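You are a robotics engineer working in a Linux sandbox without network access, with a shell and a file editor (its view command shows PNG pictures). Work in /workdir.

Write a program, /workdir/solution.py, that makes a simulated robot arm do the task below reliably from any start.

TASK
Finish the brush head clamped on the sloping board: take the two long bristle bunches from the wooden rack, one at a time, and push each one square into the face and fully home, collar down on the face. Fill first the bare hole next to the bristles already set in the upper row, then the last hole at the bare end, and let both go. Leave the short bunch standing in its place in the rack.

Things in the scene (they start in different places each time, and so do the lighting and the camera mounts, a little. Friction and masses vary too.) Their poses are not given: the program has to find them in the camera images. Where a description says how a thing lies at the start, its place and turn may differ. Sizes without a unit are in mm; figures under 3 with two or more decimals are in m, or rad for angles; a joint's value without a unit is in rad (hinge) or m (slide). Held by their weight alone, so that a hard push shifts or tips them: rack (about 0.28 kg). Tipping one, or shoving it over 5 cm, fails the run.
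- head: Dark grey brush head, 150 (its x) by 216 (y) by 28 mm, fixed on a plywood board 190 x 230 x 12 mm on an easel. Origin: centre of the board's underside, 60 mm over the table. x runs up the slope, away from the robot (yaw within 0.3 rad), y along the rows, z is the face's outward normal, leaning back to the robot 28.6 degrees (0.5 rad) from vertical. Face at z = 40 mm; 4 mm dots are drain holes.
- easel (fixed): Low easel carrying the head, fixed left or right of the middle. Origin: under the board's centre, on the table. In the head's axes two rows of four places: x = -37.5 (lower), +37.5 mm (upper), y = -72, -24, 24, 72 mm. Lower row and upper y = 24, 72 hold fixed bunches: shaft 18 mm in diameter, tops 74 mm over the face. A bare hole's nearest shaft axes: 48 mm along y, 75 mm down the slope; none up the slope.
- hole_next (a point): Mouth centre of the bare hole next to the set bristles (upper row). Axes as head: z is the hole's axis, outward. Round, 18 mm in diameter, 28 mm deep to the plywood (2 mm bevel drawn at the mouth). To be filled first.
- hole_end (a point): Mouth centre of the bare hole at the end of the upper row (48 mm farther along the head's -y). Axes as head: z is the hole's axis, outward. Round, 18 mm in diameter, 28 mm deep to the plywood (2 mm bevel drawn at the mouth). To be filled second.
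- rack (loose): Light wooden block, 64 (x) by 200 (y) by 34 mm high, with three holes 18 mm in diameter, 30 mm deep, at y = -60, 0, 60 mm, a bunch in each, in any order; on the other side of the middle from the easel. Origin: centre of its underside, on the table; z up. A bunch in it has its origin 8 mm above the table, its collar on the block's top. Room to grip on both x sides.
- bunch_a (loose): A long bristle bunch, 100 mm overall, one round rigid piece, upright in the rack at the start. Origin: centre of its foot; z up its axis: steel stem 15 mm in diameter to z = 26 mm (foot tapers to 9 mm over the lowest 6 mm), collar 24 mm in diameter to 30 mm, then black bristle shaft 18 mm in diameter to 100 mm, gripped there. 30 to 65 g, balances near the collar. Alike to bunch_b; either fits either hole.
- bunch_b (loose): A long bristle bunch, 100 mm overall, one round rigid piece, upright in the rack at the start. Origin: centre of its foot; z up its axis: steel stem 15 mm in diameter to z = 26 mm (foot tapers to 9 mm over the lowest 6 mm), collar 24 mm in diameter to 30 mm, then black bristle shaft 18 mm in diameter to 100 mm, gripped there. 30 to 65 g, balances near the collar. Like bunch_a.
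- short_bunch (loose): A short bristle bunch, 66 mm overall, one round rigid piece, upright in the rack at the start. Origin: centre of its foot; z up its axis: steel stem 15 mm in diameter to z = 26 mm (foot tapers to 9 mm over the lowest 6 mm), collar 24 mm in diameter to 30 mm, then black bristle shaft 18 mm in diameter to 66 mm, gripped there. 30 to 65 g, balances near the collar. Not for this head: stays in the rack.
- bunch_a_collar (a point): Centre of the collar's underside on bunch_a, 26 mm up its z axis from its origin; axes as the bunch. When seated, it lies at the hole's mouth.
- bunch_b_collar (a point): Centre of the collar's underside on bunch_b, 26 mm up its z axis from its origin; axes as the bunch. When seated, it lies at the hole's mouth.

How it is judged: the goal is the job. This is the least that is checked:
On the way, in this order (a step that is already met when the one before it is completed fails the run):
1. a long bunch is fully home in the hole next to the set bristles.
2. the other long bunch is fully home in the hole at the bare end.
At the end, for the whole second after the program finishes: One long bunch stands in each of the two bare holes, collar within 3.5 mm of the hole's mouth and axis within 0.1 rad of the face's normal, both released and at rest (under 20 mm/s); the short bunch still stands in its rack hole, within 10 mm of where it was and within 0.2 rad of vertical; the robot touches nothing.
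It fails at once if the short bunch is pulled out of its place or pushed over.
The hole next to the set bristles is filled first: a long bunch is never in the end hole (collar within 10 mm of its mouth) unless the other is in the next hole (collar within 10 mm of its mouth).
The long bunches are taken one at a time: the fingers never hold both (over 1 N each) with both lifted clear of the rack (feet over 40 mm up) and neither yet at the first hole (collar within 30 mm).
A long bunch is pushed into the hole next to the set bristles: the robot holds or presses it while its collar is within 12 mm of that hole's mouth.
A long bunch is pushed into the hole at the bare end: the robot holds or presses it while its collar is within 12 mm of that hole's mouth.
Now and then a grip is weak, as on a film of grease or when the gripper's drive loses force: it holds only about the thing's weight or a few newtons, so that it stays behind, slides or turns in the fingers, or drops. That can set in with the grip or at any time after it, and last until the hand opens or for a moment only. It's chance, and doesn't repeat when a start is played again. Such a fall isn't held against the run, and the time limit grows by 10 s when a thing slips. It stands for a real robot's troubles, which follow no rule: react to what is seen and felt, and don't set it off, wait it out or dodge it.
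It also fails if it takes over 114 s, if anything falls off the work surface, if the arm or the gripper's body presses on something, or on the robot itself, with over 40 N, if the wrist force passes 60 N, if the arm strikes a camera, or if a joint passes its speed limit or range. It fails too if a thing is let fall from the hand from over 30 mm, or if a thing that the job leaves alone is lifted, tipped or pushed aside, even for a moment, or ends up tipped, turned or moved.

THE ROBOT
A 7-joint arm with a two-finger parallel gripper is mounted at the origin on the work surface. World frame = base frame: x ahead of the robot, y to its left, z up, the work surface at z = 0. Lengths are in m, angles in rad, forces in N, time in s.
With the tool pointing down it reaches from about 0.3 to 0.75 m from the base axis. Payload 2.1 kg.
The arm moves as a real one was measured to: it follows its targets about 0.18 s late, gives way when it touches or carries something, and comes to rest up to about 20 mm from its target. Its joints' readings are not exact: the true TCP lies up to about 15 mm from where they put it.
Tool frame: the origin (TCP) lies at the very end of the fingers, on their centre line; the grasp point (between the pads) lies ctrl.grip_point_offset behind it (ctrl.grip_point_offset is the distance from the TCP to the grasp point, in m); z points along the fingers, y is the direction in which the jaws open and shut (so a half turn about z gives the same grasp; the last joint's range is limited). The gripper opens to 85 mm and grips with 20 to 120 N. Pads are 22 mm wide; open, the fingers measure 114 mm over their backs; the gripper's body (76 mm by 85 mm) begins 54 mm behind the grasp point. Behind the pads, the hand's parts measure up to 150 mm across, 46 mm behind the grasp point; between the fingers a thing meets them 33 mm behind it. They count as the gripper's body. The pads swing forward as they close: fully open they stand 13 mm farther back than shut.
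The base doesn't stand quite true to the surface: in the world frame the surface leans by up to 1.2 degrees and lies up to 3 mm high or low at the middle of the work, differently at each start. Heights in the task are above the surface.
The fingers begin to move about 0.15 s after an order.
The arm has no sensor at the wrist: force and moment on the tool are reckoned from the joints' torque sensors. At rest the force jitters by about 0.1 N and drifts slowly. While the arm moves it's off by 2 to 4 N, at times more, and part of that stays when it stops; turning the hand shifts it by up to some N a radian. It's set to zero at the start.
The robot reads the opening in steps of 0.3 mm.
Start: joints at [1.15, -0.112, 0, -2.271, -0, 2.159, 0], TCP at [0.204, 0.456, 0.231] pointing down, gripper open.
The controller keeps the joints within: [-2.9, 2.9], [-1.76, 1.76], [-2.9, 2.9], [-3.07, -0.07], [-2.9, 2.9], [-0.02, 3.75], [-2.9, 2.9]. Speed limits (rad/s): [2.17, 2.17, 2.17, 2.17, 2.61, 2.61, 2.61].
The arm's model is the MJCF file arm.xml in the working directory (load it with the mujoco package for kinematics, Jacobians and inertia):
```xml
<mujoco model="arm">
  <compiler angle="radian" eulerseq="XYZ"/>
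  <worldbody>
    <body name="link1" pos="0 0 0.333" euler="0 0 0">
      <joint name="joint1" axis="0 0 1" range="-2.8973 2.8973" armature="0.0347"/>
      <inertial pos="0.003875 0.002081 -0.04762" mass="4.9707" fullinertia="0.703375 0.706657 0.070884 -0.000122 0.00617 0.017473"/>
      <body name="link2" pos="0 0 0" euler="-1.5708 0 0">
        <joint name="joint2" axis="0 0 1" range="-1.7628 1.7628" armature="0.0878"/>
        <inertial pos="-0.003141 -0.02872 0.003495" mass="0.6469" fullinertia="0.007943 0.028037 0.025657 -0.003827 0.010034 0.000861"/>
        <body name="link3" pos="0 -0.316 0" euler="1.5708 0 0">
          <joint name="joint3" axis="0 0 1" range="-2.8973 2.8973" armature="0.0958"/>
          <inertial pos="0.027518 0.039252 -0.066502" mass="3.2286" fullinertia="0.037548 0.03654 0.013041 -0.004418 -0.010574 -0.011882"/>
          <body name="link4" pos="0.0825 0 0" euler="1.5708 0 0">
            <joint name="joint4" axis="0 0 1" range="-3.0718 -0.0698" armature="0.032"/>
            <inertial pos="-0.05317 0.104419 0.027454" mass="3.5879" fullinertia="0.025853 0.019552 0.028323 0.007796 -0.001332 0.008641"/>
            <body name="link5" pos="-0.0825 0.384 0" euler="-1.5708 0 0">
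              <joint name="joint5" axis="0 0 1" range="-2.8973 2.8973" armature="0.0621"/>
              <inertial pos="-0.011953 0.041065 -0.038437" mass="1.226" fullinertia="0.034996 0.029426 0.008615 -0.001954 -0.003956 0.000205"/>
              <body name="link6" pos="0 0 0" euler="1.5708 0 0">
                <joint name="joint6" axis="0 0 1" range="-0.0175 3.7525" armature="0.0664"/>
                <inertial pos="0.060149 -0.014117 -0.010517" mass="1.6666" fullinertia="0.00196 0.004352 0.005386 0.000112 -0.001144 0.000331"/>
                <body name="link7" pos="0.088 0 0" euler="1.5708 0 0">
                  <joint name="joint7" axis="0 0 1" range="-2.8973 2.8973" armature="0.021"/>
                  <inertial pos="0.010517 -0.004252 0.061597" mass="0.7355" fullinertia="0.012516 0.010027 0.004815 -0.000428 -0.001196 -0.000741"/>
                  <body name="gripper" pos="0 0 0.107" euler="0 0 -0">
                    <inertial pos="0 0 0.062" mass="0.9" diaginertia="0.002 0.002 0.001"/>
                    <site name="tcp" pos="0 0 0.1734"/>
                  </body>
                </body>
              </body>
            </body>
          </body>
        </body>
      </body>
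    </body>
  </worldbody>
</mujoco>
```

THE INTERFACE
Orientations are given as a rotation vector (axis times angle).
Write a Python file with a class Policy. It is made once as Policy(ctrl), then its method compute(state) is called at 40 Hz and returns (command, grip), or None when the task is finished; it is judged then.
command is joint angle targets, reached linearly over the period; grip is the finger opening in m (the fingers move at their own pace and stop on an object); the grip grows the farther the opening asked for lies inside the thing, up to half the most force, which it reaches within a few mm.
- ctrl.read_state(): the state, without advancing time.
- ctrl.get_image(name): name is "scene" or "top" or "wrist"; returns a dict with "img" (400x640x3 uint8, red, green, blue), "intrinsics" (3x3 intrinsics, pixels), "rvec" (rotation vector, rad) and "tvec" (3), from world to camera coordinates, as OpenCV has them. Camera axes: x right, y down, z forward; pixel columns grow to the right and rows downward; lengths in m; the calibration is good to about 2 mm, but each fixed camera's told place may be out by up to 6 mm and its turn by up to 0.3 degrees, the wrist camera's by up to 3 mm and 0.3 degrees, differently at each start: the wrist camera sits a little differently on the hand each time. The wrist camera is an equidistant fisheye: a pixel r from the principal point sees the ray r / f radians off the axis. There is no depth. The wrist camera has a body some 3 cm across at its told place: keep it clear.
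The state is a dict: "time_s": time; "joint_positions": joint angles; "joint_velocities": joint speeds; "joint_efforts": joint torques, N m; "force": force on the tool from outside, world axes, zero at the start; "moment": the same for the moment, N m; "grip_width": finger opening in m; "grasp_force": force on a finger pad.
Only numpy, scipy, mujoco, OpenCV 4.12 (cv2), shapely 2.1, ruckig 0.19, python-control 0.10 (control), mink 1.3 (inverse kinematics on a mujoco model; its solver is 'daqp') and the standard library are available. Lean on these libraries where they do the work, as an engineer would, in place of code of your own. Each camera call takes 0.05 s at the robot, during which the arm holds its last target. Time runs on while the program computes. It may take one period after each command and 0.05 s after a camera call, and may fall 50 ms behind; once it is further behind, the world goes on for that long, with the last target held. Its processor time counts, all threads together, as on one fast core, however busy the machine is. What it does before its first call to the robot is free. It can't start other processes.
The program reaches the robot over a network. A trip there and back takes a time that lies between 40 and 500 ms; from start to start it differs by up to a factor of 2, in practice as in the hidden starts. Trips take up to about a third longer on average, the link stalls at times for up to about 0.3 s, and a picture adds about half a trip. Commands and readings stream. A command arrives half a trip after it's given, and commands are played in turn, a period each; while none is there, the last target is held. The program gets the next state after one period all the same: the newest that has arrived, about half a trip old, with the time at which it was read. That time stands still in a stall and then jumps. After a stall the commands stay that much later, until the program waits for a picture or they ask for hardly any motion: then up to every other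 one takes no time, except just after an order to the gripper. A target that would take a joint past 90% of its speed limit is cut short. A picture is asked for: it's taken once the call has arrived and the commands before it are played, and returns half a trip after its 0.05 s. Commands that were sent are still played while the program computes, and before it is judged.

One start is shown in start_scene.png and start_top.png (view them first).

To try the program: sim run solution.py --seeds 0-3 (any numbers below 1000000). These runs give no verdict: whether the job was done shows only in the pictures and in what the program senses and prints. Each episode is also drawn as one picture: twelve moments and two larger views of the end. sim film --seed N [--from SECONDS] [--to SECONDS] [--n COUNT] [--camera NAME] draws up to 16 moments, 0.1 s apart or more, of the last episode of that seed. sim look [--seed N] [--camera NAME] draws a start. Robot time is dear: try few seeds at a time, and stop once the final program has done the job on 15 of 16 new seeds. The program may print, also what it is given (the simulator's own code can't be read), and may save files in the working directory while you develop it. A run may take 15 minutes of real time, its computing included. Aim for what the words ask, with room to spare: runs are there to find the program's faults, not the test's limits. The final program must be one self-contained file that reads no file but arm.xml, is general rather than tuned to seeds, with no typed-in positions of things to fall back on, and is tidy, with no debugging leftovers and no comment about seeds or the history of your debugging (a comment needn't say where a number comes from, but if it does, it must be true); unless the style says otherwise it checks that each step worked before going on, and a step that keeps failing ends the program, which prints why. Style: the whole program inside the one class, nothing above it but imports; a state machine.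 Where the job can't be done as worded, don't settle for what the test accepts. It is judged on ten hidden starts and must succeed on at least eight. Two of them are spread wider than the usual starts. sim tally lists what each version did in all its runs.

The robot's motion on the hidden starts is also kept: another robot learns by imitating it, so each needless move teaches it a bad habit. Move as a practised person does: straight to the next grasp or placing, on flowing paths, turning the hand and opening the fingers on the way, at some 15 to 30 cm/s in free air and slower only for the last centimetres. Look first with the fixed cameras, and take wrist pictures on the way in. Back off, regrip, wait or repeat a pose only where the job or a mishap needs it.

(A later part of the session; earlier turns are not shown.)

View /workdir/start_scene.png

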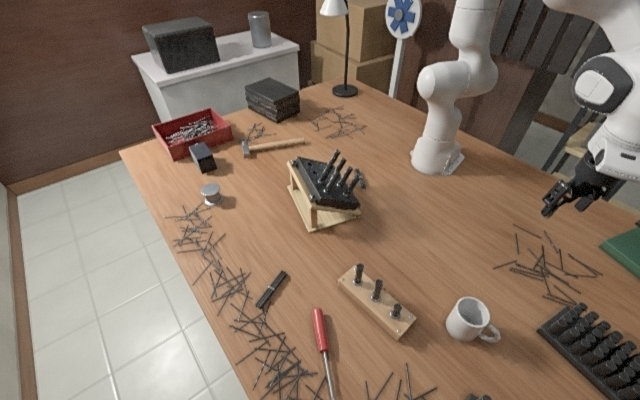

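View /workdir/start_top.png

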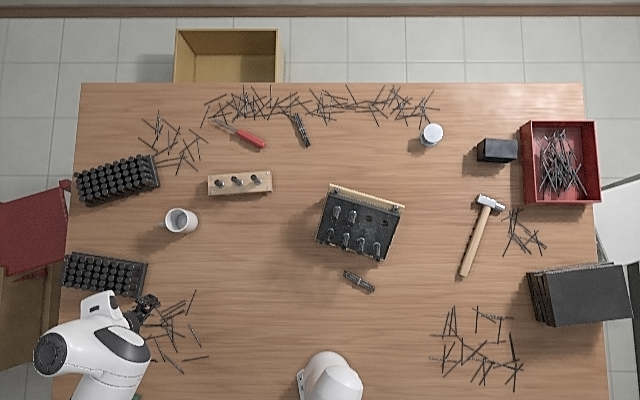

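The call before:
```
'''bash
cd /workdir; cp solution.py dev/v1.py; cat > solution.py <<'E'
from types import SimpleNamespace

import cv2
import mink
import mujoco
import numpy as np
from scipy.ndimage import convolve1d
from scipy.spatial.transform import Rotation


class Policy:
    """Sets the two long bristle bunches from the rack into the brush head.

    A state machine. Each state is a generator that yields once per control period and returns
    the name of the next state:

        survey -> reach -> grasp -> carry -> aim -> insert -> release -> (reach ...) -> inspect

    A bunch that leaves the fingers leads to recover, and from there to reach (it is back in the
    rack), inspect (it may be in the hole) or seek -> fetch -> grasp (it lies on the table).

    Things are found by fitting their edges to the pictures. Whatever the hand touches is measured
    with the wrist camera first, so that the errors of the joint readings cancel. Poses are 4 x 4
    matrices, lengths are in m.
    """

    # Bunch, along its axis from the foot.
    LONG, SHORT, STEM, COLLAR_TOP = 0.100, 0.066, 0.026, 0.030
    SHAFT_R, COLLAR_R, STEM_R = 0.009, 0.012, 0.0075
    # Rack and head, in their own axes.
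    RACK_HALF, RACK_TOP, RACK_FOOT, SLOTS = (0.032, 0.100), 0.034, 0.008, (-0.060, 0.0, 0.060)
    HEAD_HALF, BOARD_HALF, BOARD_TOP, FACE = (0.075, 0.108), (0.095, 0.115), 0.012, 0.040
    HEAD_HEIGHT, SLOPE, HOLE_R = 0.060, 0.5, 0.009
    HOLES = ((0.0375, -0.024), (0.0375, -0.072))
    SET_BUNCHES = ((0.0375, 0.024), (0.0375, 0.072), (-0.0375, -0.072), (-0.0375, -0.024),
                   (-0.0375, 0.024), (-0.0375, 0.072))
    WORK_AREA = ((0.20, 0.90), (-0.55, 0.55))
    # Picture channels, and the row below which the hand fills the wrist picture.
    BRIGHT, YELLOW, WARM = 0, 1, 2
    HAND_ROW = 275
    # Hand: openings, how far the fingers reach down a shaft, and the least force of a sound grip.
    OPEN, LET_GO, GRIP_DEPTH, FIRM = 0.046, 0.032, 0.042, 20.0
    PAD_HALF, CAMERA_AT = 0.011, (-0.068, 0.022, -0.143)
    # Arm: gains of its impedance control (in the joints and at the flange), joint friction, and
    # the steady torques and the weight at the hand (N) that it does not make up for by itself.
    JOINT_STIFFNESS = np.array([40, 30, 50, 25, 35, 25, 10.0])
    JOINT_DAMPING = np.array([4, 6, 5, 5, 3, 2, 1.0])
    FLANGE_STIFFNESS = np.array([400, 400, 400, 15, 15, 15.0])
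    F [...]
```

        self.sure = abs(height) < 0.004 and resistance() > 3 and not moved
        return "release"

    def release(self):
        """Let go. A first bunch that was felt to seat at the right depth needs no further look."""
        self.relax()
        self.opening = self.LET_GO
        yield from self.wait(0.2)
        self.way_out = [(self.backed(self.tool_pose(self.reference), self.GRIP_DEPTH + 0.03), 0.15)]
        return self.next_hole() if self.sure and self.filled == 0 else "inspect"

    def inspect(self):
        """Withdraw, and see that the bunch stands in the hole by itself."""
        yield from self.follow(self.way_out)
        self.way_out = []
        view = self.wrist_view()
        if self.reading["grip_width"] < self.LET_GO - 0.004:
            return self.give_up("the fingers do not open")
        self.measure_head(view)
        self.bunch, evidence = self.find_in_hole(view)
        if evidence < 0.25:
            return self.retry("seek", "the bunch is not in the hole")
        if self.pushed and (np.linalg.inv(self.hole()) @ self.bunch)[2, 3] + self.STEM < 0.008:
            return self.next_hole()
        self.opening = self.LET_GO
        return self.retry("grasp", "the bunch is not pushed home")

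    def next_hole(self):
        self.filled, self.pushed, self.tries = self.filled + 1, False, {}
        if self.filled < len(self.HOLES):
            return "reach"
        print("Both long bunches are home.")
        return "end"

    # ------------------------------------------------------------- states after a mishap

    def recover(self):
        """The hand is empty: look first where the bunch was when it was last felt."""
        last_felt = self.tool_pose(self.reading["joint_positions"]) @ self.in_hand
        self.opening, self.pushed = self.OPEN, False
        self.direction[:] = 0
        yield from self.wait(0.1)
        if self.off_axis(self.hole(), last_felt) < 0.02:
            clear = self.LONG - self.STEM + 0.03 - (np.linalg.inv(self.hole()) @ self.tool_pose(self.reference))[2, 3]
            self.way_out = [(self.frame(max(clear, 0) * self.head[:3, 2]) @ self.tool_pose(self.reference), self.NEAR)]
            return "inspect"
        tool = self.tool_pose(self.reference)
        self.way_out = [(self.frame((0, 0, max(0.15 - tool[2, 3], 0))) @ tool, 0.2)]
        if self.off_axis(self.in_slot(self.slot), last_felt) < 0.02:
            self.lengths[self.slot] = self.LONG
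            return "reach"
        return "seek"

    def seek(self):
        """Clear the top camera's view, and find what has come to lie on the table."""
        yield from self.travel(np.r_[self.home[:6], self.reference[6]], self.OPEN)
        bunch = self.find_fallen(self.fixed_view("top"))
        if bunch is None:
            return self.give_up("the fallen bunch does not lie on the open table")
        self.bunch = self.top_error @ bunch
        return "fetch"

    def fetch(self):
        """Measure the lying bunch from above, then from where the hand can take it aslant."""
        middle = self.bunch @ self.frame((0, 0, self.LONG / 2))
        looks = [middle @ self.frame(rotvec=(turn, 0, 0)) @ np.linalg.inv(self.grip(np.pi / 2, 0.02, -height))
                 for height in (0.08, 0.12, 0.17, 0.22) for turn in (0, np.pi)]
        looks = [pose for pose in looks if self.clearance(pose, self.obstacles()) > 0.025][:2]
        yield from self.travel(min((self.choose_posture(pose, self.backed(pose, -0.02)) for pose in looks),
                                   key=lambda option: option[0])[1])
        self.bunch, share = self.find_lying(self.wrist_view(), (0, np.pi), 0.03)
        if share < 0.4:
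            return self.retry("seek", "the wrist camera does not find the fallen bunch")
        plan = self.plan_pickup()
        if plan is None:
            return self.give_up("there is no room to take the fallen bunch")
        yield from self.travel(plan)
        self.bunch, share = self.find_lying(self.wrist_view(), (0,), 0.012)
        return "grasp" if share > 0.4 else self.retry("seek", "the wrist camera does not find the fallen bunch")

    # ------------------------------------------------------------------ places and grips

    @staticmethod
    def frame(position=(0, 0, 0), rotvec=(0, 0, 0)):
        pose = np.eye(4)
        pose[:3, :3] = cv2.Rodrigues(np.array(rotvec, float))[0]
        pose[:3, 3] = position
        return pose

    @staticmethod
    def apply(pose, points):
        return np.asarray(points) @ pose[:3, :3].T + pose[:3, 3]

    @staticmethod
    def off_axis(place, pose):
        """Distance of pose's origin from the z axis of place."""
        return np.linalg.norm((np.linalg.inv(place) @ pose)[:2, 3])

    def backed(self, tool, distance):
        return tool @ self.frame((0, 0, -distance))

    def hole(self):
        return self.head @ self.frame((*self.HOLES[self.filled], self.FACE))

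    def in_slot(self, slot):
        return self.rack @ self.frame((0, self.SLOTS[slot], self.RACK_FOOT))

    def mark_short(self, slot):
        self.lengths = [self.SHORT if i == slot else self.LONG for i in range(3)]

    def grip(self, slant=0.0, along=LONG - GRIP_DEPTH, depth=0.0):
        """A bunch in tool axes: turned by slant from the fingers' line, with the point that is
        along from its foot lying depth behind the fingertips."""
        return self.frame((0, 0, -depth), (0, np.pi - slant, 0)) @ self.frame((0, 0, -along))

    def holding_at(self, place, roll, in_hand=None):
        """Tool pose that has the bunch at place, with the hand turned about it by roll."""
        return place @ self.frame(rotvec=(0, 0, roll)) @ np.linalg.inv(self.in_hand if in_hand is None else in_hand)

    def placing(self, place):
        """Tool pose, turned least from the present one, that has the bunch at place."""
        tool = self.tool_pose(self.reference)
        turn = Rotation.align_vectors(place[:3, 2], tool[:3, :3] @ self.in_hand[:3, 2])[0]
        tool[:3, :3] = turn.as_matrix() @ tool[:3, :3]
        tool[:3, 3] = place[:3, 3] - tool[:3, :3] @ self.in_hand[:3, 3]
        return tool

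    def holding(self):
        return 0.012 < self.reading["grip_width"] < 0.026

    def collar_height(self):
        """How far the held bunch's collar is above the mouth of the hole."""
        bunch = np.linalg.inv(self.hole()) @ self.tool_pose(self.reading["joint_positions"]) @ self.in_hand
        return self.apply(bunch, (0, 0, self.STEM))[2]

    def plan_insertion(self, in_hand):
        """Joint angles before the hole. A bunch held aslant needs a search for the hand's side."""
        before, seat = (self.hole() @ self.frame((0, 0, z)) for z in (self.STAND_OFF, -self.STEM))
        if -in_hand[2, 2] > 0.95:
            return self.choose_posture(*(self.holding_at(place, self.roll, in_hand) for place in (before, seat)))[1]
        obstacles, options = self.obstacles(), []
        for roll in np.arange(16) * np.pi / 8:
            start, end = (self.holding_at(place, roll, in_hand) for place in (before, seat))
            room = min(self.clearance(pose, obstacles, self.LET_GO) for pose in (start, end))
            if room > 0.004:
                cost, q, error = self.choose_posture(start, end)
                if error < 0.004:
                    options.append((cost - 60 * min(room, 0.02), q))
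        return min(options, key=lambda option: option[0])[1] if options else None

    def plan_pickup(self):
        """Set in_hand to a grip on the lying bunch that can also insert it; returns the joint
        angles from which the hand goes straight to that grip."""
        obstacles = self.obstacles()
        for slant in (0.8, 1.05, -0.8, 1.3, -1.05, 1.55):
            # The lowest corner of the fingers just meets the table.
            depth = (self.SHAFT_R + 0.002 - self.PAD_HALF * np.cos(slant)) / abs(np.sin(slant))
            for along in (0.078, 0.088, 0.065):
                in_hand = self.grip(slant, along, depth)
                grip = self.holding_at(self.bunch, np.pi * (slant < 0), in_hand)
                start = self.backed(grip, 0.07)
                if min(self.clearance(pose, obstacles) for pose in (start, self.backed(grip, 0.035), grip)) < 0.003:
                    continue
                _, q, error = self.choose_posture(start, grip)
                if error > 0.004:
                    break
                if self.plan_insertion(in_hand) is not None:
                    self.in_hand = in_hand
                    return q
        return None

    # --------------------------------------------------------------------- keeping clear

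    def obstacles(self, headroom=0.0):
        """Centres of balls, 10 mm in radius, that fill the easel, the rack and their bunches."""
        def slab(half, z):
            x, y = (np.linspace(0.01 - h, h - 0.01, round(h / 0.009)) for h in half)
            return np.stack(np.meshgrid(x, y, [z - 0.01]), -1).reshape(-1, 3)

        def shaft(x, y, low, high):
            return [(x, y, z) for z in np.arange(high + headroom - 0.01, low, -0.01)]

        board = self.apply(self.head, slab(self.BOARD_HALF, self.BOARD_TOP))
        head = [slab(self.HEAD_HALF, self.FACE)] + [shaft(*place, self.FACE, self.FACE + self.LONG - self.STEM)
                                                    for place in self.SET_BUNCHES + self.HOLES[:self.filled]]
        rack = [slab(self.RACK_HALF, self.RACK_TOP)] + [shaft(0, y, self.RACK_TOP, self.RACK_FOOT + length)
                                                        for y, length in zip(self.SLOTS, self.lengths) if length]
        return np.vstack([board, board * (1, 1, 0.2), self.apply(self.head, np.vstack(head)),
                          self.apply(self.rack, np.vstack(rack))])

    def clearance(self, tool, obstacles, opening=OPEN, loaded=False):
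        """Least distance from the hand, taken as boxes (centre, half size), to the obstacles."""
        half = opening / 2
        boxes = [((0, side * (half + 0.008), -0.02), (0.012, 0.008, 0.02)) for side in (1, -1)]
        boxes += [((0, side * (half + 0.018), -0.048), (0.02, 0.018, 0.013)) for side in (1, -1)]
        boxes += [((0, 0, -0.09), (0.02, 0.064 + 0.27 * half, 0.03)), ((0, 0, -0.12), (0.038, 0.043, 0.048)),
                  ((0, 0, -0.25), (0.06, 0.06, 0.08)), (self.CAMERA_AT, (0.02, 0.02, 0.02))]
        if loaded:
            boxes += [(self.apply(self.in_hand, (0, 0, z)), (0.008,) * 3) for z in (0.008, 0.028, 0.048)]
        centres, halves = np.array(boxes).transpose(1, 0, 2)
        outside = np.maximum(np.abs(self.apply(np.linalg.inv(tool), obstacles)[:, None] - centres) - halves, 0)
        return np.sqrt(np.einsum("ijk,ijk->ij", outside, outside).min()) - 0.01

    def travel(self, goal, opening=None):
        """Leave by way_out and swing to the joint angles goal, arching over what is in between.
        Returns False if a held bunch is lost."""
        legs, self.way_out, loaded = self.way_out, [], self.opening == 0
        start = self.solve(legs[-1][0], self.reference, anchor=self.reference) if legs else self.reference
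        # A held bunch may slide down in the fingers unnoticed, so it gets more headroom.
        obstacles = self.obstacles(0.03 if loaded else 0.01)
        shares = np.linspace(0, 1, 33)
        poses = [self.tool_pose(start + share * (goal - start)) for share in shares]
        lifts = np.zeros(len(poses))
        for i in range(1, len(poses) - 1):
            while lifts[i] < 0.2 and self.clearance(self.frame((0, 0, lifts[i])) @ poses[i], obstacles,
                                                    max(self.opening, 0.018), loaded) < 0.02:
                lifts[i] += 0.01
        i = 0
        while i < len(poses) - 1:  # the corners of a string drawn taut over the lifts
            slopes = (lifts[i + 1:] - lifts[i]) / (shares[i + 1:] - shares[i])
            i += len(slopes) - np.argmax(slopes[::-1])
            q = start + shares[i] * (goal - start)
            legs.append((self.solve(self.frame((0, 0, lifts[i])) @ poses[i], q, anchor=q) if lifts[i] else q, self.FAST))
        return (yield from self.follow(legs, lambda: not loaded or self.holding(), opening=opening))

    # ---------------------------------------------------------------------------- motion

    def tool_pose(self, q):
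        self.data.qpos[:] = q
        mujoco.mj_kinematics(self.model, self.data)
        pose = np.eye(4)
        pose[:3, :3], pose[:3, 3] = self.data.site_xmat[0].reshape(3, 3), self.data.site_xpos[0]
        return pose

    def solve(self, pose, q, rounds=12, anchor=None):
        """Joint angles for a tool pose, searched from q. With an anchor, the hand tilts a little
        instead of the arm swinging far from there near a singular posture."""
        self.posture.update(q)
        self.foot_task.set_target(mink.SE3.from_matrix(self.backed(pose, self.GRIP_DEPTH - self.LONG)))
        self.posture_task.set_target(q if anchor is None else anchor)
        self.posture_task.set_cost(0.0005 + (anchor is not None) * 0.008 * np.array([1, 0, 1, 0, 1, 0, 0]))
        for i in range(rounds):
            step = mink.solve_ik(self.posture, [self.foot_task, self.posture_task], 1.0, "daqp",
                                 damping=0.003 * 0.3 ** i if rounds > 3 else 1e-6, limits=self.limits)
            self.posture.integrate_inplace(step / max(1, 2 * np.abs(step).max()), 1.0)
        return self.posture.q

    def pose_error(self, q, pose):
        miss = self.tool_pose(q) - pose
        return np.linalg.norm(miss[:3, 3]) + 0.1 * np.linalg.norm(miss[:3, 2]) + 0.02 * np.linalg.norm(miss[:3, 0])

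    def choose_posture(self, start, end):
        """Joint angles at the tool pose start that are near the present ones, and from which the
        arm goes straight to the pose end while staying soft: (cost, angles, error at end)."""
        bearing = np.arctan2(start[1, 3], start[0, 3])
        roll = (bearing - np.arctan2(start[1, 1], start[0, 1]) + np.pi / 2) % (2 * np.pi) - np.pi
        length = np.linalg.norm((end - start)[:3, 3])
        options = []
        for wrist in (0, 0.6, -0.6, 1.2, -1.2):
            q_end = self.solve(end, np.array([bearing, 0, 0, -2.3, wrist, 2.5, np.clip(roll - 0.8 * wrist, -2.8, 2.8)]))
            q = self.solve(start, q_end, 6, q_end)
            stiffness = (q_end - q) @ self.impedance(q)[0] @ (q_end - q) / length ** 2
            error = self.pose_error(q_end, end)
            cost = (100 * error + 20 * self.pose_error(q, start) + stiffness / 1000
                    + 0.7 * np.linalg.norm((q - self.reference)[:6]))
            options.append((cost, q, error))
        return min(options, key=lambda option: option[0])

    def plan(self, legs):
        """Joint angles, one set per period, along legs (goal, speed), with the corners rounded.
        The tool goes straight to a goal that is a pose, the joints to one that is joint angles."""
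        knots, times = [self.reference], [0.0]
        for goal, speed in legs:
            q, start = knots[-1], self.tool_pose(knots[-1])
            end = goal if goal.ndim == 2 else self.tool_pose(goal)
            shift = (end - start)[:3, 3]
            turn = Rotation.from_matrix(start[:3, :3].T @ end[:3, :3]).as_rotvec()
            count = int(np.linalg.norm(shift) / 0.012 + np.linalg.norm(turn) / 0.1) + 1
            for share in np.arange(1, count + 1) / count:
                if goal.ndim == 2:
                    pose = self.frame(share * shift) @ start @ self.frame(rotvec=share * turn)
                    knot = self.solve(pose, knots[-1], 2, self.reference)
                else:
                    knot = q + share * (goal - q)
                distance = np.linalg.norm((self.tool_pose(knot) - self.tool_pose(knots[-1]))[:3, 3])
                times.append(times[-1] + max(distance / speed, np.abs(knot - knots[-1]).max() / self.JOINT_SPEED, 1e-4))
                knots.append(knot)
        window = np.hanning(round(self.BLEND / self.PERIOD) + 1)
        clock = np.arange(-self.BLEND / 2, times[-1] + self.BLEND / 2 + self.PERIOD, self.PERIOD)
        path = np.stack([np.interp(clock, times, joint) for joint in np.array(knots).T], 1)
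        return convolve1d(path, window / window.sum(), axis=0, mode="nearest")

    def follow(self, legs, guard=lambda: True, opening=None, closing=None):
        """Move along legs, ordering opening half way and closing as the arm arrives. When guard
        fails, brake and return False."""
        path = self.plan(legs)
        velocity = np.gradient(path, self.PERIOD, axis=0)
        acceleration = np.gradient(velocity, self.PERIOD, axis=0)
        velocity[-1] = acceleration[-1] = 0
        orders = {len(path) // 2: opening, len(path) - 6: closing}
        heading = self.direction.copy()
        for k, q in enumerate(path):
            if orders.get(k) is not None:
                self.opening = orders[k]
            ahead = velocity[min(k + 2, len(path) - 1)]
            heading = np.where(np.abs(ahead) > 0.003, np.sign(ahead), heading)
            self.direction += np.clip(heading - self.direction, -0.5, 0.5)
            self.drive(q, velocity[k], acceleration[k])
            yield
            if not guard():
                for share in np.linspace(1, 0, 2 + int(12 * np.abs(velocity[k]).max()))[1:]:
                    self.drive(self.reference + share * velocity[k] * self.PERIOD, share * velocity[k])
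                    yield
                return False
        return True

    def impedance(self, q):
        """The arm's stiffness and damping in the joints at q, and the Jacobian of its flange."""
        self.tool_pose(q)
        mujoco.mj_comPos(self.model, self.data)
        flange = np.zeros((6, 7))
        mujoco.mj_jacBody(self.model, self.data, flange[:3], flange[3:], self.model.body("gripper").id)
        return (np.diag(self.JOINT_STIFFNESS) + flange.T * self.FLANGE_STIFFNESS @ flange,
                np.diag(self.JOINT_DAMPING) + flange.T * self.FLANGE_DAMPING @ flange, flange)

    def drive(self, q, velocity=np.zeros(7), acceleration=np.zeros(7)):
        """Make the soft arm pass through q: its target leads q by the torque that this takes."""
        stiffness, damping, flange = self.impedance(q)
        inertial = np.zeros(7)
        mujoco.mj_makeM(self.model, self.data)
        mujoco.mj_mulM(self.model, self.data, inertial, acceleration)
        torque = (inertial + damping @ velocity + self.FRICTION * self.direction + self.bias
                  + self.HAND_WEIGHT * flange[2])
        self.reference = q
        self.command = np.clip(q + np.linalg.solve(stiffness, torque), *(self.model.jnt_range + (-0.04, 0.04)).T)

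    def settle(self):
        """At rest in free air: learn the torque that is missing from where the arm has stopped."""
        self.reading = self.ctrl.read_state()
        q = np.array(self.reading["joint_positions"])
        self.bias += np.clip(self.impedance(q)[0] @ (self.reference - q), -0.6, 0.6)
        self.reference = q

    def relax(self):
        """Stop pressing: stay where the arm is."""
        self.direction[:] = 0
        self.drive(np.array(self.reading["joint_positions"]))

    def wait(self, limit, until=lambda: False):
        for _ in range(round(limit / self.PERIOD)):
            if until():
                return
            yield

    # -------------------------------------------------------------------------- pictures

    def make_view(self, shot, fisheye):
        red, green, blue = cv2.split(shot["img"].astype(np.float32))
        light = (red + green + blue) / 3 + 20
        channels = (np.log(light), 8 * (green - (red + blue) / 2) / light, 1.5 * (red - blue) / light)
        k = np.asarray(shot["intrinsics"])
        return SimpleNamespace(
            channels=[cv2.GaussianBlur(c, (0, 0), blur) for c, blur in zip(channels, (0.6, 1.0, 0.8))],
            pose=np.linalg.inv(self.frame(shot["tvec"], shot["rvec"])), focal=float(k[0, 0]),
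            centre=k[:2, 2].tolist(), fisheye=fisheye, size=light.shape[::-1], tool=None, hand=[])

    def fixed_view(self, name):
        return self.make_view(self.ctrl.get_image(name), False)

    def wrist_view(self):
        """A wrist picture. Its hand lists what blocks the view, as cylinders in tool axes."""
        view = self.make_view(self.ctrl.get_image("wrist"), True)
        self.reading = self.ctrl.read_state()
        if self.mount is None:
            self.mount = np.linalg.inv(self.tool_pose(self.reading["joint_positions"])) @ view.pose
        view.tool = view.pose @ np.linalg.inv(self.mount)
        view.pose = view.tool @ self.mount_error @ self.mount
        view.size = (view.size[0], self.HAND_ROW)
        view.hand = [(0, side * (self.reading["grip_width"] / 2 + 0.006), -0.1, 0, 0.016) for side in (1, -1)]
        return view

    @staticmethod
    def pixels_of(view, p):
        """Pixels of points given in camera axes."""
        if view.fisheye:
            radius = np.sqrt(p[..., 0] ** 2 + p[..., 1] ** 2) + 1e-9
            scale = view.focal * np.arctan2(radius, p[..., 2]) / radius
        else:
            scale = view.focal / p[..., 2]
        return np.stack([view.centre[i] + scale * p[..., i] for i in (0, 1)], -1)

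    def project(self, view, pose, points):
        """Pixels of points given in the axes of pose."""
        return self.pixels_of(view, self.apply(np.linalg.inv(view.pose) @ pose, points))

    @staticmethod
    def sample(image, pixels):
        return cv2.remap(image, np.asarray(pixels, np.float32), None, cv2.INTER_LINEAR, borderMode=cv2.BORDER_REPLICATE)

    def plan_view(self, view, channel, height, cell):
        """A channel resampled on a level plane over the work area, and the points of that grid."""
        xs, ys = (np.arange(*limits, cell) for limits in self.WORK_AREA)
        grid = np.stack(np.meshgrid(xs, ys, [height], indexing="ij"), -1)[:, :, 0]
        return self.sample(view.channels[channel], self.project(view, np.eye(4), grid)), grid

    # ----------------------------------------------------------------------- edge models
    # A model gives, for the camera's place (eye) in the thing's axes, a table of edge points:
    # position, tangent (the inside is on its left), the channel that shows the edge, and the sign
    # of that channel's step from inside to outside (0 if it depends on the light).

    @staticmethod
    def segment(a, b, channel, sign, spacing=0.005):
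        a, b = np.array(a, float), np.array(b, float)
        length = np.linalg.norm(b - a)
        n = max(2, round(length / spacing))
        return np.c_[a + np.outer((np.arange(n) + 0.5) / n, b - a), np.tile(np.r_[(b - a) / length, channel, sign], (n, 1))]

    @staticmethod
    def circle(centre, radius, channel, sign, n=32):
        angle = np.arange(n) * 2 * np.pi / n
        c, s, zero = np.cos(angle), np.sin(angle), np.zeros(n)
        return np.c_[centre + radius * np.c_[c, s, zero], -s, c, zero, zero + channel, zero + sign]

    def flanks(self, eye, x, y, low, high, radius, channel, sign, spacing=0.005):
        """The two silhouette lines of a cylinder along z."""
        dx, dy = radius * np.array([y - eye[1], eye[0] - x]) / np.hypot(eye[0] - x, eye[1] - y)
        return np.r_[self.segment((x + dx, y + dy, low), (x + dx, y + dy, high), channel, sign, spacing),
                     self.segment((x - dx, y - dy, high), (x - dx, y - dy, low), channel, sign, spacing)]

    def box_outline(self, eye, half, low, high, channel, sign):
        """A box's outline from above: a side that faces the eye shows its lower edge."""
        corners = np.array([(1, -1), (1, 1), (-1, 1), (-1, -1)]) * half
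        sides = []
        for a, b in zip(corners, np.roll(corners, -1, axis=0)):
            middle = (a + b) / 2
            z = low if (eye[:2] - middle) @ middle > 0 else high
            sides.append(self.segment((*a, z), (*b, z), channel, sign, 0.006))
        return np.vstack(sides)

    @staticmethod
    def unhidden(points, eye, cylinders):
        """Which points lie behind none of the cylinders along z (x, y, low, high, radius)."""
        c = np.array(cylinders, float)[None]
        start, ray = points[:, None], (eye - points)[:, None] + 1e-9
        ta, tb = ((c[..., i] - start[..., 2]) / ray[..., 2] for i in (2, 3))
        near, far = np.maximum(np.minimum(ta, tb), 0.004), np.maximum(ta, tb)
        offset = c[..., :2] - start[..., :2]
        t = np.clip((offset * ray[..., :2]).sum(-1) / (ray[..., :2] ** 2).sum(-1), near, far)
        gap = np.linalg.norm(offset - t[..., None] * ray[..., :2], axis=-1)
        return ~((gap < c[..., 4]) & (far > near)).any(1)

    def standing_model(self, eye, y, foot, length):
        """An upright bunch against wood. The ragged bristles end 3 mm short of their tips."""
        collar, top = foot + self.COLLAR_TOP, foot + length - 0.003
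        edges = np.r_[self.circle((0, y, top), self.SHAFT_R, self.BRIGHT, 1, 40),
                      self.circle((0, y, collar - 0.002), self.COLLAR_R - 0.0005, self.WARM, 1, 24),
                      self.flanks(eye, 0, y, collar + 0.02, top, self.SHAFT_R, self.BRIGHT, 1)]
        return edges[self.unhidden(edges[:, :3], eye, [(0, y, collar, top - 0.001, self.SHAFT_R - 0.0005)])]

    def rack_model(self, eye, lengths):
        bunches = [(y, length) for y, length in zip(self.SLOTS, lengths) if length]
        edges = np.vstack([self.box_outline(eye, self.RACK_HALF, 0, self.RACK_TOP, self.YELLOW, -1),
                           self.box_outline(eye, self.RACK_HALF, self.RACK_TOP, self.RACK_TOP, self.BRIGHT, -1)]
                          + [self.standing_model(eye, y, self.RACK_FOOT, length) for y, length in bunches])
        solids = [(0, y, self.RACK_TOP, self.RACK_FOOT + length - 0.004, self.SHAFT_R - 0.0005) for y, length in bunches]
        return edges[self.unhidden(edges[:, :3], eye, solids)]

    def head_model(self, eye, filled):
        bunches = self.SET_BUNCHES + self.HOLES[:filled]
        collar, top = (self.FACE + z - self.STEM for z in (self.COLLAR_TOP, self.LONG))
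        # A bead runs round the face: its outer edge, its inner edge, and the change of colour.
        half = np.array(self.HEAD_HALF)
        edges = [self.box_outline(eye, half + 0.0006, self.BOARD_TOP, self.FACE, self.BRIGHT, 1),
                 self.box_outline(eye, half - 0.0045, self.FACE, self.FACE, self.BRIGHT, -1),
                 self.box_outline(eye, half - 0.001, self.BOARD_TOP, self.FACE, self.WARM, 1)]
        edges += [self.circle((*hole, self.FACE - 0.001), self.HOLE_R - 0.0005, self.BRIGHT, 1)
                  for hole in self.HOLES[filled:]]
        edges = np.vstack(edges + [self.circle((*b, collar), self.COLLAR_R, self.BRIGHT, -1) for b in bunches])
        return edges[self.unhidden(edges[:, :3], eye, [(*b, collar, top, self.SHAFT_R + 0.001) for b in bunches])]

    def bunch_model(self, eye):
        """A long bunch against any background: its rims, its stem and the lines of its bristles."""
        angles = np.arctan2(eye[1], eye[0]) + np.linspace(-1.2, 1.2, 5)
        edges = np.vstack([self.circle((0, 0, self.COLLAR_TOP), self.COLLAR_R, self.BRIGHT, 0, 64),
                           self.circle((0, 0, self.COLLAR_TOP), self.SHAFT_R, self.BRIGHT, 1),
                           self.circle((0, 0, self.LONG - 0.0005), self.SHAFT_R - 0.001, self.BRIGHT, 0),
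                           self.flanks(eye, 0, 0, 0.006, self.STEM, self.STEM_R, self.BRIGHT, 0, 0.002)]
                          + [self.segment((x, y, 0.034), (x, y, 0.095), self.BRIGHT, 0, 0.008)
                             for x, y in self.SHAFT_R * np.c_[np.cos(angles), np.sin(angles)]])
        solids = [(0, 0, self.COLLAR_TOP, self.LONG - 0.002, self.SHAFT_R - 0.0003),
                  (0, 0, self.STEM, self.COLLAR_TOP - 0.0005, self.COLLAR_R - 0.0003)]
        return edges[self.unhidden(edges[:, :3], eye, solids)]

    def lying_model(self, eye):
        """The outline of a long bunch that lies on wood."""
        parts = [(0.006, self.STEM - 0.002, self.STEM_R), (self.STEM, self.COLLAR_TOP, self.COLLAR_R),
                 (self.COLLAR_TOP + 0.004, self.LONG - 0.003, self.SHAFT_R)]
        across = np.array([-eye[1], eye[0], 0]) / np.hypot(*eye[:2])
        top = np.array([0, 0, self.LONG])
        return np.vstack([self.flanks(eye, 0, 0, *part, channel, sign, 0.002)
                          for part in parts for channel, sign in ((self.BRIGHT, 0), (self.WARM, 1))]
                         + [self.segment(top + 0.007 * across, top - 0.007 * across, self.BRIGHT, 1, 0.001),
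                            self.segment(-0.004 * across, 0.004 * across, self.WARM, 1, 0.001)])

    def pad_model(self, opening):
        """The outline of the two pads in tool axes. They swing forward on 57 mm links."""
        x, y = self.PAD_HALF, opening / 2
        tip = np.sqrt(0.057 ** 2 - (y - 0.0055) ** 2) - 0.0567
        lines = [((0.004 - x, -y, tip), (x - 0.002, -y, tip)), ((x, -y, tip - 0.003), (x, -y, tip - 0.03)),
                 ((x - 0.002, y, tip), (0.004 - x, y, tip)),
                 ((0.003 - x, y + 0.001, tip), (0.003 - x, y + 0.006, tip)),
                 ((0.003 - x, -y - 0.006, tip), (0.003 - x, -y - 0.001, tip))]
        return np.vstack([self.segment(a, b, channel, 1, 0.001) for a, b in lines for channel in (self.BRIGHT, self.WARM)])

    # -------------------------------------------------------------------- fitting models

    def visible_edges(self, view, pose, model):
        """The model's edge points that the view shows, their pixels and their outward normals."""
        edges = model(self.apply(np.linalg.inv(pose), view.pose[:3, 3]))
        pixels = self.project(view, pose, edges[:, :3])
        keep = ((pixels > 3) & (pixels + 4 < view.size)).all(1)
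        if view.hand:
            to_tool = np.linalg.inv(view.tool)
            keep &= self.unhidden(self.apply(to_tool @ pose, edges[:, :3]), self.apply(to_tool, view.pose[:3, 3]), view.hand)
        edges, pixels = edges[keep], pixels[keep]
        along = self.project(view, pose, edges[:, :3] + 1e-4 * edges[:, 3:6]) - pixels
        along /= np.linalg.norm(along, axis=1, keepdims=True) + 1e-12
        return edges, pixels, along[:, ::-1] * (-1, 1)

    def edge_strength(self, view, edges, pixels, normals):
        """Step across each edge point, at several pixels (edge, candidate, 2) apiece. Where the
        sign is unknown, it is how far the step across exceeds the step along."""
        strength = np.zeros(pixels.shape[:2], np.float32)
        for channel, sign in np.unique(edges[:, 6:], axis=0):
            rows, image = (edges[:, 6:] == (channel, sign)).all(1), view.channels[int(channel)]
            p, n = pixels[rows], normals[rows, None].astype(np.float32)
            across = self.sample(image, p + n) - self.sample(image, p - n)
            if sign:
                strength[rows] = int(sign) * across
            else:
                t = n[..., ::-1] * np.float32((-1, 1))
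                strength[rows] = np.abs(across) - np.abs(self.sample(image, p + t) - self.sample(image, p - t))
        return strength

    @staticmethod
    def shifts(reach, step):
        """A grid of shifts, as transforms."""
        axes = [np.arange(-round(r / s), round(r / s) + 1) * s for r, s in np.broadcast(reach, step)]
        grid = np.stack(np.meshgrid(*axes), -1).reshape(-1, 3)
        moves = np.tile(np.eye(4), (len(grid), 1, 1))
        moves[:, :3, 3] = grid
        return moves

    def turned(self, moves, pivot_z, reach, step):
        """Each of moves after each of a grid of turns about a point on the z axis."""
        turns = [self.frame((0, 0, pivot_z), rotvec) @ self.frame((0, 0, -pivot_z))
                 for rotvec in self.shifts(reach, step)[:, :3, 3]]
        return (np.array(turns)[:, None] @ moves).reshape(-1, 4, 4)

    def evidence(self, view, pose, model, moves, span=1.0):
        """Mean edge evidence, up to 1, for pose after each of moves in its own axes."""
        edges, _, normals = self.visible_edges(view, pose, model)
        if len(edges) < 8:
            return np.zeros(len(moves))
        rows = (np.linalg.inv(view.pose) @ pose @ moves)[:, :3].transpose(1, 2, 0).astype(np.float32)
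        points = np.c_[edges[:, :3], np.ones(len(edges))].astype(np.float32) @ rows
        pixels = self.pixels_of(view, np.moveaxis(points, 0, -1))
        return np.clip(self.edge_strength(view, edges, pixels, span * normals), -0.1, 0.2).mean(0) / 0.2

    def search(self, view, pose, model, moves, span=1.0):
        """Pose after the best of moves, and its evidence."""
        score = self.evidence(view, pose, model, moves, span)
        return pose @ moves[score.argmax()], float(score.max())

    def fit(self, view, pose, model, sigma, reaches=(4, 3, 2, 2)):
        """Pull pose onto the edges that lie within reaches (pixels) of the model's. sigma is how
        far it may shift and turn in its own axes. Returns it, and the share of edges found."""
        sigma, total, share = np.maximum(sigma, 1e-7), np.zeros(6), 0.0
        for reach in reaches:
            edges, pixels, normals = self.visible_edges(view, pose, model)
            if len(edges) < 8:
                return pose, 0.0
            offsets = np.arange(-reach - 0.5, reach + 0.6, 0.5)
            profile = self.edge_strength(view, edges, pixels[:, None] + offsets[:, None] * normals[:, None], normals)
            peak = (profile * np.exp(-0.5 * (offsets / reach) ** 2))[:, 1:-1].argmax(1) + 1
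            before, best, after = (profile[np.arange(len(edges)), peak + i] for i in (-1, 0, 1))
            bend = np.minimum(before - 2 * best + after, -1e-4)
            error = offsets[peak] + 0.5 * np.clip(0.5 * (before - after) / bend, -2, 2)
            trust = np.clip((best - 0.03) / 0.12, 0, 1)
            jacobian = np.stack([((self.project(view, pose @ self.frame(d[:3], d[3:]), edges[:, :3]) - pixels)
                                  * normals).sum(1) / 1e-4 for d in 1e-4 * np.eye(6)], 1)
            step = np.zeros(6)
            for _ in range(4):
                weight = trust / (1 + ((error - jacobian @ step) / (0.3 * reach)) ** 2) ** 2
                step = np.linalg.solve(jacobian.T @ (weight[:, None] * jacobian) + np.diag(sigma ** -2.0),
                                       jacobian.T @ (weight * error) - total / sigma ** 2)
            pose, total = pose @ self.frame(step[:3], step[3:]), total + step
            share = float(np.mean((np.abs(error - jacobian @ step) < 1.0) & (trust > 0.2)))
        return pose, share

    # --------------------------------------------------- finding things: fixed cameras

    @staticmethod
    def rectangles(evidence, grid, half, yaws):
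        """(Centre, yaw, contrast), best first, of rectangles that stand out from their surround."""
        cell, band = grid[1, 0, 0] - grid[0, 0, 0], 0.02
        n = round((np.hypot(*half) + band) / cell)
        x, y = np.mgrid[-n:n + 1, -n:n + 1] * cell
        scores = []
        for yaw in yaws:
            c, s = np.cos(yaw), np.sin(yaw)
            outside = np.maximum(np.abs(c * x + s * y) - half[0], np.abs(c * y - s * x) - half[1])
            inner = np.clip(0.5 - outside / cell, 0, 1)
            ring = (1 - inner) * (outside < band)
            kernel = (inner / inner.sum() - ring / ring.sum()).astype(np.float32)
            scores.append(cv2.filter2D(evidence, -1, kernel, borderType=cv2.BORDER_CONSTANT))
        score, turn = np.max(scores, 0), np.argmax(scores, 0)
        for _ in range(4):
            at = np.unravel_index(score.argmax(), score.shape)
            yield grid[at], yaws[turn[at]], score[at]
            score[np.linalg.norm(grid - grid[at], axis=-1) < 0.06] = -np.inf

    def locate(self, top, candidates, model, reach):
        """The level pose among candidates at which the top picture best bears the model out."""
        best, best_share = None, 0.25
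        for pose in candidates:
            pose, _ = self.search(top, pose, model, self.turned(self.shifts((reach, reach, 0), 0.003), 0, (0, 0, 0.12), 0.06))
            pose, share = self.fit(top, pose, model, (0.02, 0.02, 0, 0, 0, 0.2), (3, 2, 2))
            if share > best_share:
                best, best_share = pose, share
            if share > 0.5:
                break
        return best

    def find_head(self, top):
        tilt = self.frame(rotvec=(0, -self.SLOPE, 0))
        face = self.apply(tilt, (0, 0, self.FACE))
        warm, grid = self.plan_view(top, self.WARM, self.HEAD_HEIGHT + face[2], 0.008)
        grey = np.clip(1.6 - 2 * warm / np.median(warm), 0, 1)
        half = (self.HEAD_HALF[0] * np.cos(self.SLOPE), self.HEAD_HALF[1])
        candidates = (self.frame(centre, (0, 0, yaw)) @ self.frame(-face)
                      for centre, yaw, _ in self.rectangles(grey, grid, half, np.arange(-0.6, 0.61, 0.075)))

        def model(eye):
            edges = self.head_model(eye @ tilt[:3, :3], 0)
            return np.c_[self.apply(tilt, edges[:, :3]), self.apply(tilt, edges[:, 3:6]), edges[:, 6:]]

        level = self.locate(top, candidates, model, 0.024)
        return None if level is None else level @ tilt

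    def covers(self, pose, half, grid):
        """Which points of a plan view's grid lie over the rectangle half in the axes of pose."""
        return (np.abs(self.apply(np.linalg.inv(pose), grid)[..., :2]) < half).all(-1)

    def find_rack(self, top, head):
        yellow, grid = self.plan_view(top, self.YELLOW, self.RACK_TOP, 0.008)
        warm, _ = self.plan_view(top, self.WARM, self.RACK_TOP, 0.008)
        pale_wood = np.clip(yellow - np.median(yellow), 0, 0.3) * (warm > 0.4 * np.median(warm))
        pale_wood[self.covers(head, self.BOARD_HALF, grid + (0, 0, 0.02))] = 0
        candidates = (self.frame(centre * (1, 1, 0), (0, 0, yaw))
                      for centre, yaw, _ in self.rectangles(pale_wood, grid, self.RACK_HALF, np.arange(-1.5, 1.6, 0.1)))
        return self.locate(top, candidates, lambda eye: self.rack_model(eye, [self.SHORT] * 3), 0.015)

    def shortness(self, view, rack, y):
        """From above: how much better the top of a short bunch fits the slot at y than a long one's."""
        short, long = (self.search(view, rack, lambda eye: self.circle((0, y, self.RACK_FOOT + length - 0.003),
                                                                       self.SHAFT_R, self.BRIGHT, 1),
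                                   self.shifts((0.002, 0.002, 0), 0.001))[1] for length in (self.SHORT, self.LONG))
        return short - long

    def tallness(self, view, rack, y):
        """From the side: the evidence for a shaft at y above the height of the short bunch."""
        low, high = self.RACK_FOOT + self.SHORT + 0.01, self.RACK_FOOT + self.LONG - 0.004
        return self.search(view, rack, lambda eye: self.flanks(eye, 0, y, low, high, self.SHAFT_R, self.BRIGHT, 1, 0.002),
                           self.shifts((0.003, 0.003, 0), 0.001))[1]

    def find_fallen(self, top):
        """A lying bunch (x up; which end is which is not known) where the table has got darker."""
        (before, grid), (after, _) = (self.plan_view(view, self.BRIGHT, self.SHAFT_R, 0.004) for view in (self.first_top, top))
        darker = np.clip(before - after - 0.1, 0, 0.5)
        darker[self.covers(np.linalg.inv(self.top_error) @ self.rack, self.RACK_HALF, grid)] = 0
        darker[self.covers(np.linalg.inv(self.top_error) @ self.head, self.BOARD_HALF, grid + (0, 0, 0.05))] = 0
        centre, yaw, contrast = next(self.rectangles(darker, grid, (0.045, self.SHAFT_R), np.arange(24) * np.pi / 24))
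        if contrast < 0.1:
            return None
        return self.frame(centre, (0, 0, yaw)) @ self.frame(rotvec=(0, -np.pi / 2, 0)) @ self.frame((0, 0, -self.LONG / 2))

    # ----------------------------------------------------- finding things: wrist camera

    def calibrate(self, view):
        """Correct the camera's place on the hand by where it sees the pads."""
        edges = self.pad_model(self.reading["grip_width"])
        whole = SimpleNamespace(**{**vars(view), "hand": [], "size": view.channels[0].shape[::-1]})
        tool, _ = self.search(whole, view.tool, lambda eye: edges, self.shifts((0.005, 0.005, 0), 0.0005))
        tool, share = self.fit(whole, tool, lambda eye: edges, (0.003, 0.003, 0.001, 0, 0, 0), (2, 2))
        if share > 0.25:
            self.mount_error = np.linalg.inv(tool) @ view.tool
            view.pose = view.tool @ self.mount_error @ self.mount

    def track(self, view, pose, model, tilt):
        """Find a thing within a few centimetres of pose; tilt is how far its lean may be out."""
        def sparse(eye):
            return model(eye)[::2]

        moves = self.shifts((0.036, 0.036, 0.02), (0.004, 0.004, 0.01))
        nearby = self.turned(self.shifts((0.003, 0.003, 0.008), (0.0015, 0.0015, 0.004)), 0, (0, 0, 0.04), 0.02)
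        score, peaks = self.evidence(view, pose, sparse, moves, 3.0), []
        for _ in range(3):
            best = moves[score.argmax()]
            score[np.linalg.norm(moves[:, :2, 3] - best[:2, 3], axis=1) < 0.009] = -1
            peaks.append(self.search(view, pose @ best, sparse, nearby, 1.5))
        pose = max(peaks, key=lambda peak: peak[1])[0]
        return self.fit(view, pose, model, (0.01, 0.01, 0.01, tilt, tilt, 0.03), (4, 4, 3, 3, 2, 2))

    def measure_head(self, view):
        """Update the head's pose; once it has been measured, only small changes are expected."""
        def model(eye):
            return self.head_model(eye, self.filled)

        if self.holding():
            view.hand += [(x, y, z - 0.01, z + 0.01, self.COLLAR_R + 0.002)
                          for x, y, z in self.apply(self.in_hand, np.outer(np.arange(0.01, 0.09, 0.015), (0, 0, 1)))]
        share = 0.0
        if self.head_measured:
            head, _ = self.search(view, self.head, model, self.shifts((0.006, 0.006, 0), 0.001), 1.5)
            head, share = self.fit(view, head, model, (0.002, 0.002, 0.0004, 0.002, 0.002, 0.003), (3, 2, 2))
        if share < 0.5:
            head, share = self.track(view, self.head, model, 0.008)
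        if share > 0.4:
            self.head, self.head_measured = head, True
        return share > 0.4

    def find_in_rack(self, view):
        def model(eye):
            return self.standing_model(eye, 0, 0, self.LONG)

        moves = self.turned(self.shifts((0.002, 0.002, 0), 0.001), self.COLLAR_TOP, (0.03, 0.03, 0), 0.015)
        bunch, evidence = self.search(view, self.in_slot(self.slot), model, moves)
        return self.fit(view, bunch, model, (0.001, 0.001, 0, 0.01, 0.01, 0), (2, 2))[0], evidence

    def find_in_hole(self, view):
        """The bunch in the hole, at whatever depth it stands, and the evidence for it."""
        def model(eye):
            edges = self.bunch_model(eye)
            return edges[edges[:, 2] > self.STEM]

        moves = self.shifts((0.002, 0.002, 0.012), (0.001, 0.001, 0.002)) @ self.frame((0, 0, 0.010))
        return self.search(view, self.hole() @ self.frame((0, 0, -self.STEM)), model, moves)

    def check_in_hand(self, view):
        """Update in_hand if the bunch has slid or turned in the fingers; returns whether it has."""
        pads = [(0, side * (self.SHAFT_R + 0.004), -0.1, 0, 0.006) for side in (1, -1)]
        close = SimpleNamespace(**{**vars(view), "hand": pads, "size": (view.size[0], self.HAND_ROW + 55)})
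        bunch, pivot = view.tool @ self.in_hand, self.apply(np.linalg.inv(self.in_hand), (0, 0, -0.015))[2]
        fine = self.turned(self.shifts((0.0015, 0.001, 0.004), (0.00075, 0.001, 0.002)), pivot, (0, 0.025, 0), 0.0125)
        wide = self.turned(self.shifts((0.0015, 0.001, 0.026), (0.0015, 0.001, 0.002)) @ self.frame((0, 0, -0.014)),
                           pivot, (0, 0.4, 0), 0.025)
        _, unmoved = self.search(close, bunch, self.bunch_model, fine)
        bunch, _ = self.search(close, bunch, self.bunch_model, wide)
        bunch, evidence = self.search(close, bunch, self.bunch_model, fine)
        moved = evidence > unmoved + 0.07
        if moved or -self.in_hand[2, 2] < 0.95:
            self.in_hand = np.linalg.inv(view.tool) @ bunch
        return moved

    def find_lying(self, view, ends, reach):
        """The lying bunch near where it is thought to be, tried turned by each of ends."""
        middle, fits = self.frame((0, 0, self.LONG / 2)), []
        moves = self.turned(self.shifts((0.004, reach, reach), (0.004, 0.002, 0.003)), self.LONG / 2, (0.24, 0, 0), 0.06)
        for end in ends:
            pose = self.bunch @ middle @ self.frame(rotvec=(end, 0, 0)) @ np.linalg.inv(middle)
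            pose, _ = self.search(view, pose, lambda eye: self.lying_model(eye)[::2], moves, 2.0)
            pose, _ = self.fit(view, pose, self.lying_model, (0.002, 0.005, 0.005, 0.1, 0.005, 0))
            fits.append((self.evidence(view, pose, self.lying_model, np.eye(4)[None])[0], pose))
        evidence, pose = max(fits, key=lambda found: found[0])
        return pose, evidence
E
cd dev; python - <<'E'
s=open('wrap.py').read()
s=s.replace("'filled','mount')","'filled','mount','head_measured','top_error','roll','reference','home','opening')").replace(", fr=s.friction.copy()","")
s=s.replace("    def _dump(s):","""    def _note(s, name, r):
        s._notes.append('%s=%s' % (name, r)); return r
    def check_in_hand(s, v):
        a = s.in_hand.copy(); r = super().check_in_hand(v)
        if r or np.abs(a-s.in_hand).max()>0: s._note('inhand', ((s.in_hand-a)[:3,3]*1e3).round(1).tolist()+[round(float(s.in_hand[0,2]-a[0,2]),2)])
        if s.state=='insert': s._note('h', round(s.collar_height()*1e3,1))
        return r
    def find_in_rack(s, v):
        r = super().find_in_rack(v); s._note('rackev', round(r[1],2)); return r
    def find_in_hole(s, v):
        r = super().find_in_hole(v); s._note('holeev', (round(r[1],2), round((np.linalg.inv(s.hole())@r[0])[2,3]*1e3+26))); return r
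    def find_lying(s, *a):
        r = super().find_lying(*a); s._note('lying', round(float(r[1]),2)); return r
    def _dump(s):""").replace("        s._log, s._pics","        s._notes = []\n        s._log, s._pics").replace("            print(' '.join(out))","            print(' '.join(out)); print(' '.join(s._notes))\n            g=[l[0]['grasp_force'] for l in s._log if l[4] in('carry','insert')]\n            if g and min(g)<40: print('WEAK force', round(min(g),1))")
open('wrap.py','w').write(s)
E
cat > cls.py <<'E'
from common import *
import time
P=policy(); np.set_printoptions(precision=2)
MOUNT=np.array([[-0.0005, 0.9637, 0.267, -0.0679], [-1, -0.0005, -0.0001, 0.022], [0, -0.267, 0.9637, -0.1429], [0, 0, 0, 1]])
for n in range(11):
    d=load(f's{n}_0'); pt,ps,pw=d['pics'][:3]
    top=P.make_view(pt['shot'],False); h=P.find_head(top); r=P.find_rack(top,h); sc=P.make_view(ps['shot'],False)
    seen,s=P.search(sc,r,lambda eye:P.rack_model(eye,[.066]*3),P.shifts((.028,.028,0),.002))
    restore(P,pw); P.mount=MOUNT; v=P.wrist_view(); P.calibrate(v); P.rack,sh=P.track(v,r,lambda e:P.rack_model(e,P.lengths),.02)
    print(n,np.array([P.shortness(top,r,y) for y in P.SLOTS]),np.array([P.tallness(sc,seen,y) for y in P.SLOTS]),'wrist target',round(P.shortness(v,P.rack,P.SLOTS[P.slot]),2),round(sh,2),'ev',round(P.find_in_rack(v)[1],2),end=' | ')
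    for p in d['pics'][3:]:
        restore(P,p); P.mount=MOUNT
        if p['name']!='wrist': continue
        v=P.wrist_view()
        if p['state']=='reach':
            P.rack,sh=P.track(v,P.rack,lambda e:P.rack_model(e,P.lengths),.02); e=P.find_in_rack(v)[1]; P.slot=P.lengths.index(None); print('ev2 %.2f empty %.2f'%(e,P.find_in_rack(v)[1]),end=' ')
        if p['state'] in('aim','insert') or (p['state']=='carry' and P.holding()):
            P.in_hand=P.frame(P.in_hand[:3,3],(0,np.pi,0)); a=P.in_hand.copy()
            print('M' if P.check_in_hand(v) else '.',end='')
            if np.abs(a-P.in_hand).max(): print((P.in_hand-a)[:3,3]*1e3,end='')
        if p['state']=='aim' and P.filled==0:
            P.head_measured=False; P.measure_head(v); P.filled=1; print(' emptyhole %.2f'%P.find_in_hole(v)[1],end=' ')
        if p['state']=='inspect':
            P.filled=1; P.head_measured=True; ok=P.measure_head(v); b,e=P.find_in_hole(v); print(' hole',ok,round(e,2),round((np.linalg.inv(P.hole())@b)[2,3]*1e3+26),end='')
    print()
E
OMP_NUM_THREADS=1 python cls.py
```

```text
0 [ 0.27 -0.26 -0.37] [0.06 1.   1.  ] wrist target -0.36 0.8 ev 0.71 | . emptyhole 0.00 .ev2 0.85 empty 0.00 .. hole True 0.61 -2
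1 [-0.24 -0.18  0.  ] [ 1.  1. -0.] wrist target -0.66 0.83 ev 0.77 | . emptyhole 0.29 .ev2 0.77 empty 0.10 .. hole True 0.58 -2
2 [-0.06 -0.38  0.67] [1.   1.   0.38] wrist target -0.31 0.85 ev 0.85 | . emptyhole 0.00 .ev2 0.83 empty 0.14 .. hole True 0.63 0
3 [-0.27  0.5  -0.03] [ 1.   -0.19  1.  ] wrist target -0.44 0.82 ev 0.81 | . emptyhole 0.36 .ev2 0.77 empty 0.00 .. hole True 0.58 8
4 [ 0.03 -0.06 -0.35] [0.05 1.   1.  ] wrist target -0.4 0.86 ev 0.69 | . emptyhole 0.00 .ev2 0.84 empty 0.15 .. hole True 0.56 -2
5 [0. 0. 0.] [1.   0.01 1.  ] wrist target -0.68 0.8 ev 0.72 | . emptyhole 0.34 .ev2 0.72 empty 0.00 .. hole True 0.58 2
6 [ 0.   -0.17  0.58] [1.   1.   0.19] wrist target -0.34 0.81 ev 0.82 | . emptyhole 0.00 .ev2 0.86 empty 0.11 .. hole True 0.65 -2
7 [-0.31  0.5  -0.19] [1.   0.15 1.  ] wrist target -0.49 0.83 ev 0.87 | .ev2 0.81 empty 0.00 .
8 [-0.02 -0.12  0.32] [0.98 1.   0.16] wrist target -0.41 0.86 ev 0.85 | M[3.2  1.   9.98]ev2 0.86 empty 0.15 M[0.25 2.   8.  ]
9 [-0.09  0.    0.  ] [0.97 1.   0.02] wrist target 0.78 0.7 ev 0.26 | M[-6.42  1.   33.81]ev2 0.77 empty 0.08 .
10 [ 0.04 -0.09 -0.2 ] [0.03 1.   1.  ] wrist target -0.26 0.88 ev 0.84 | M[ 0.58  1.   19.99]ev2 0.87 empty 0.16 M[ 1.33  1.   12.  ]
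```

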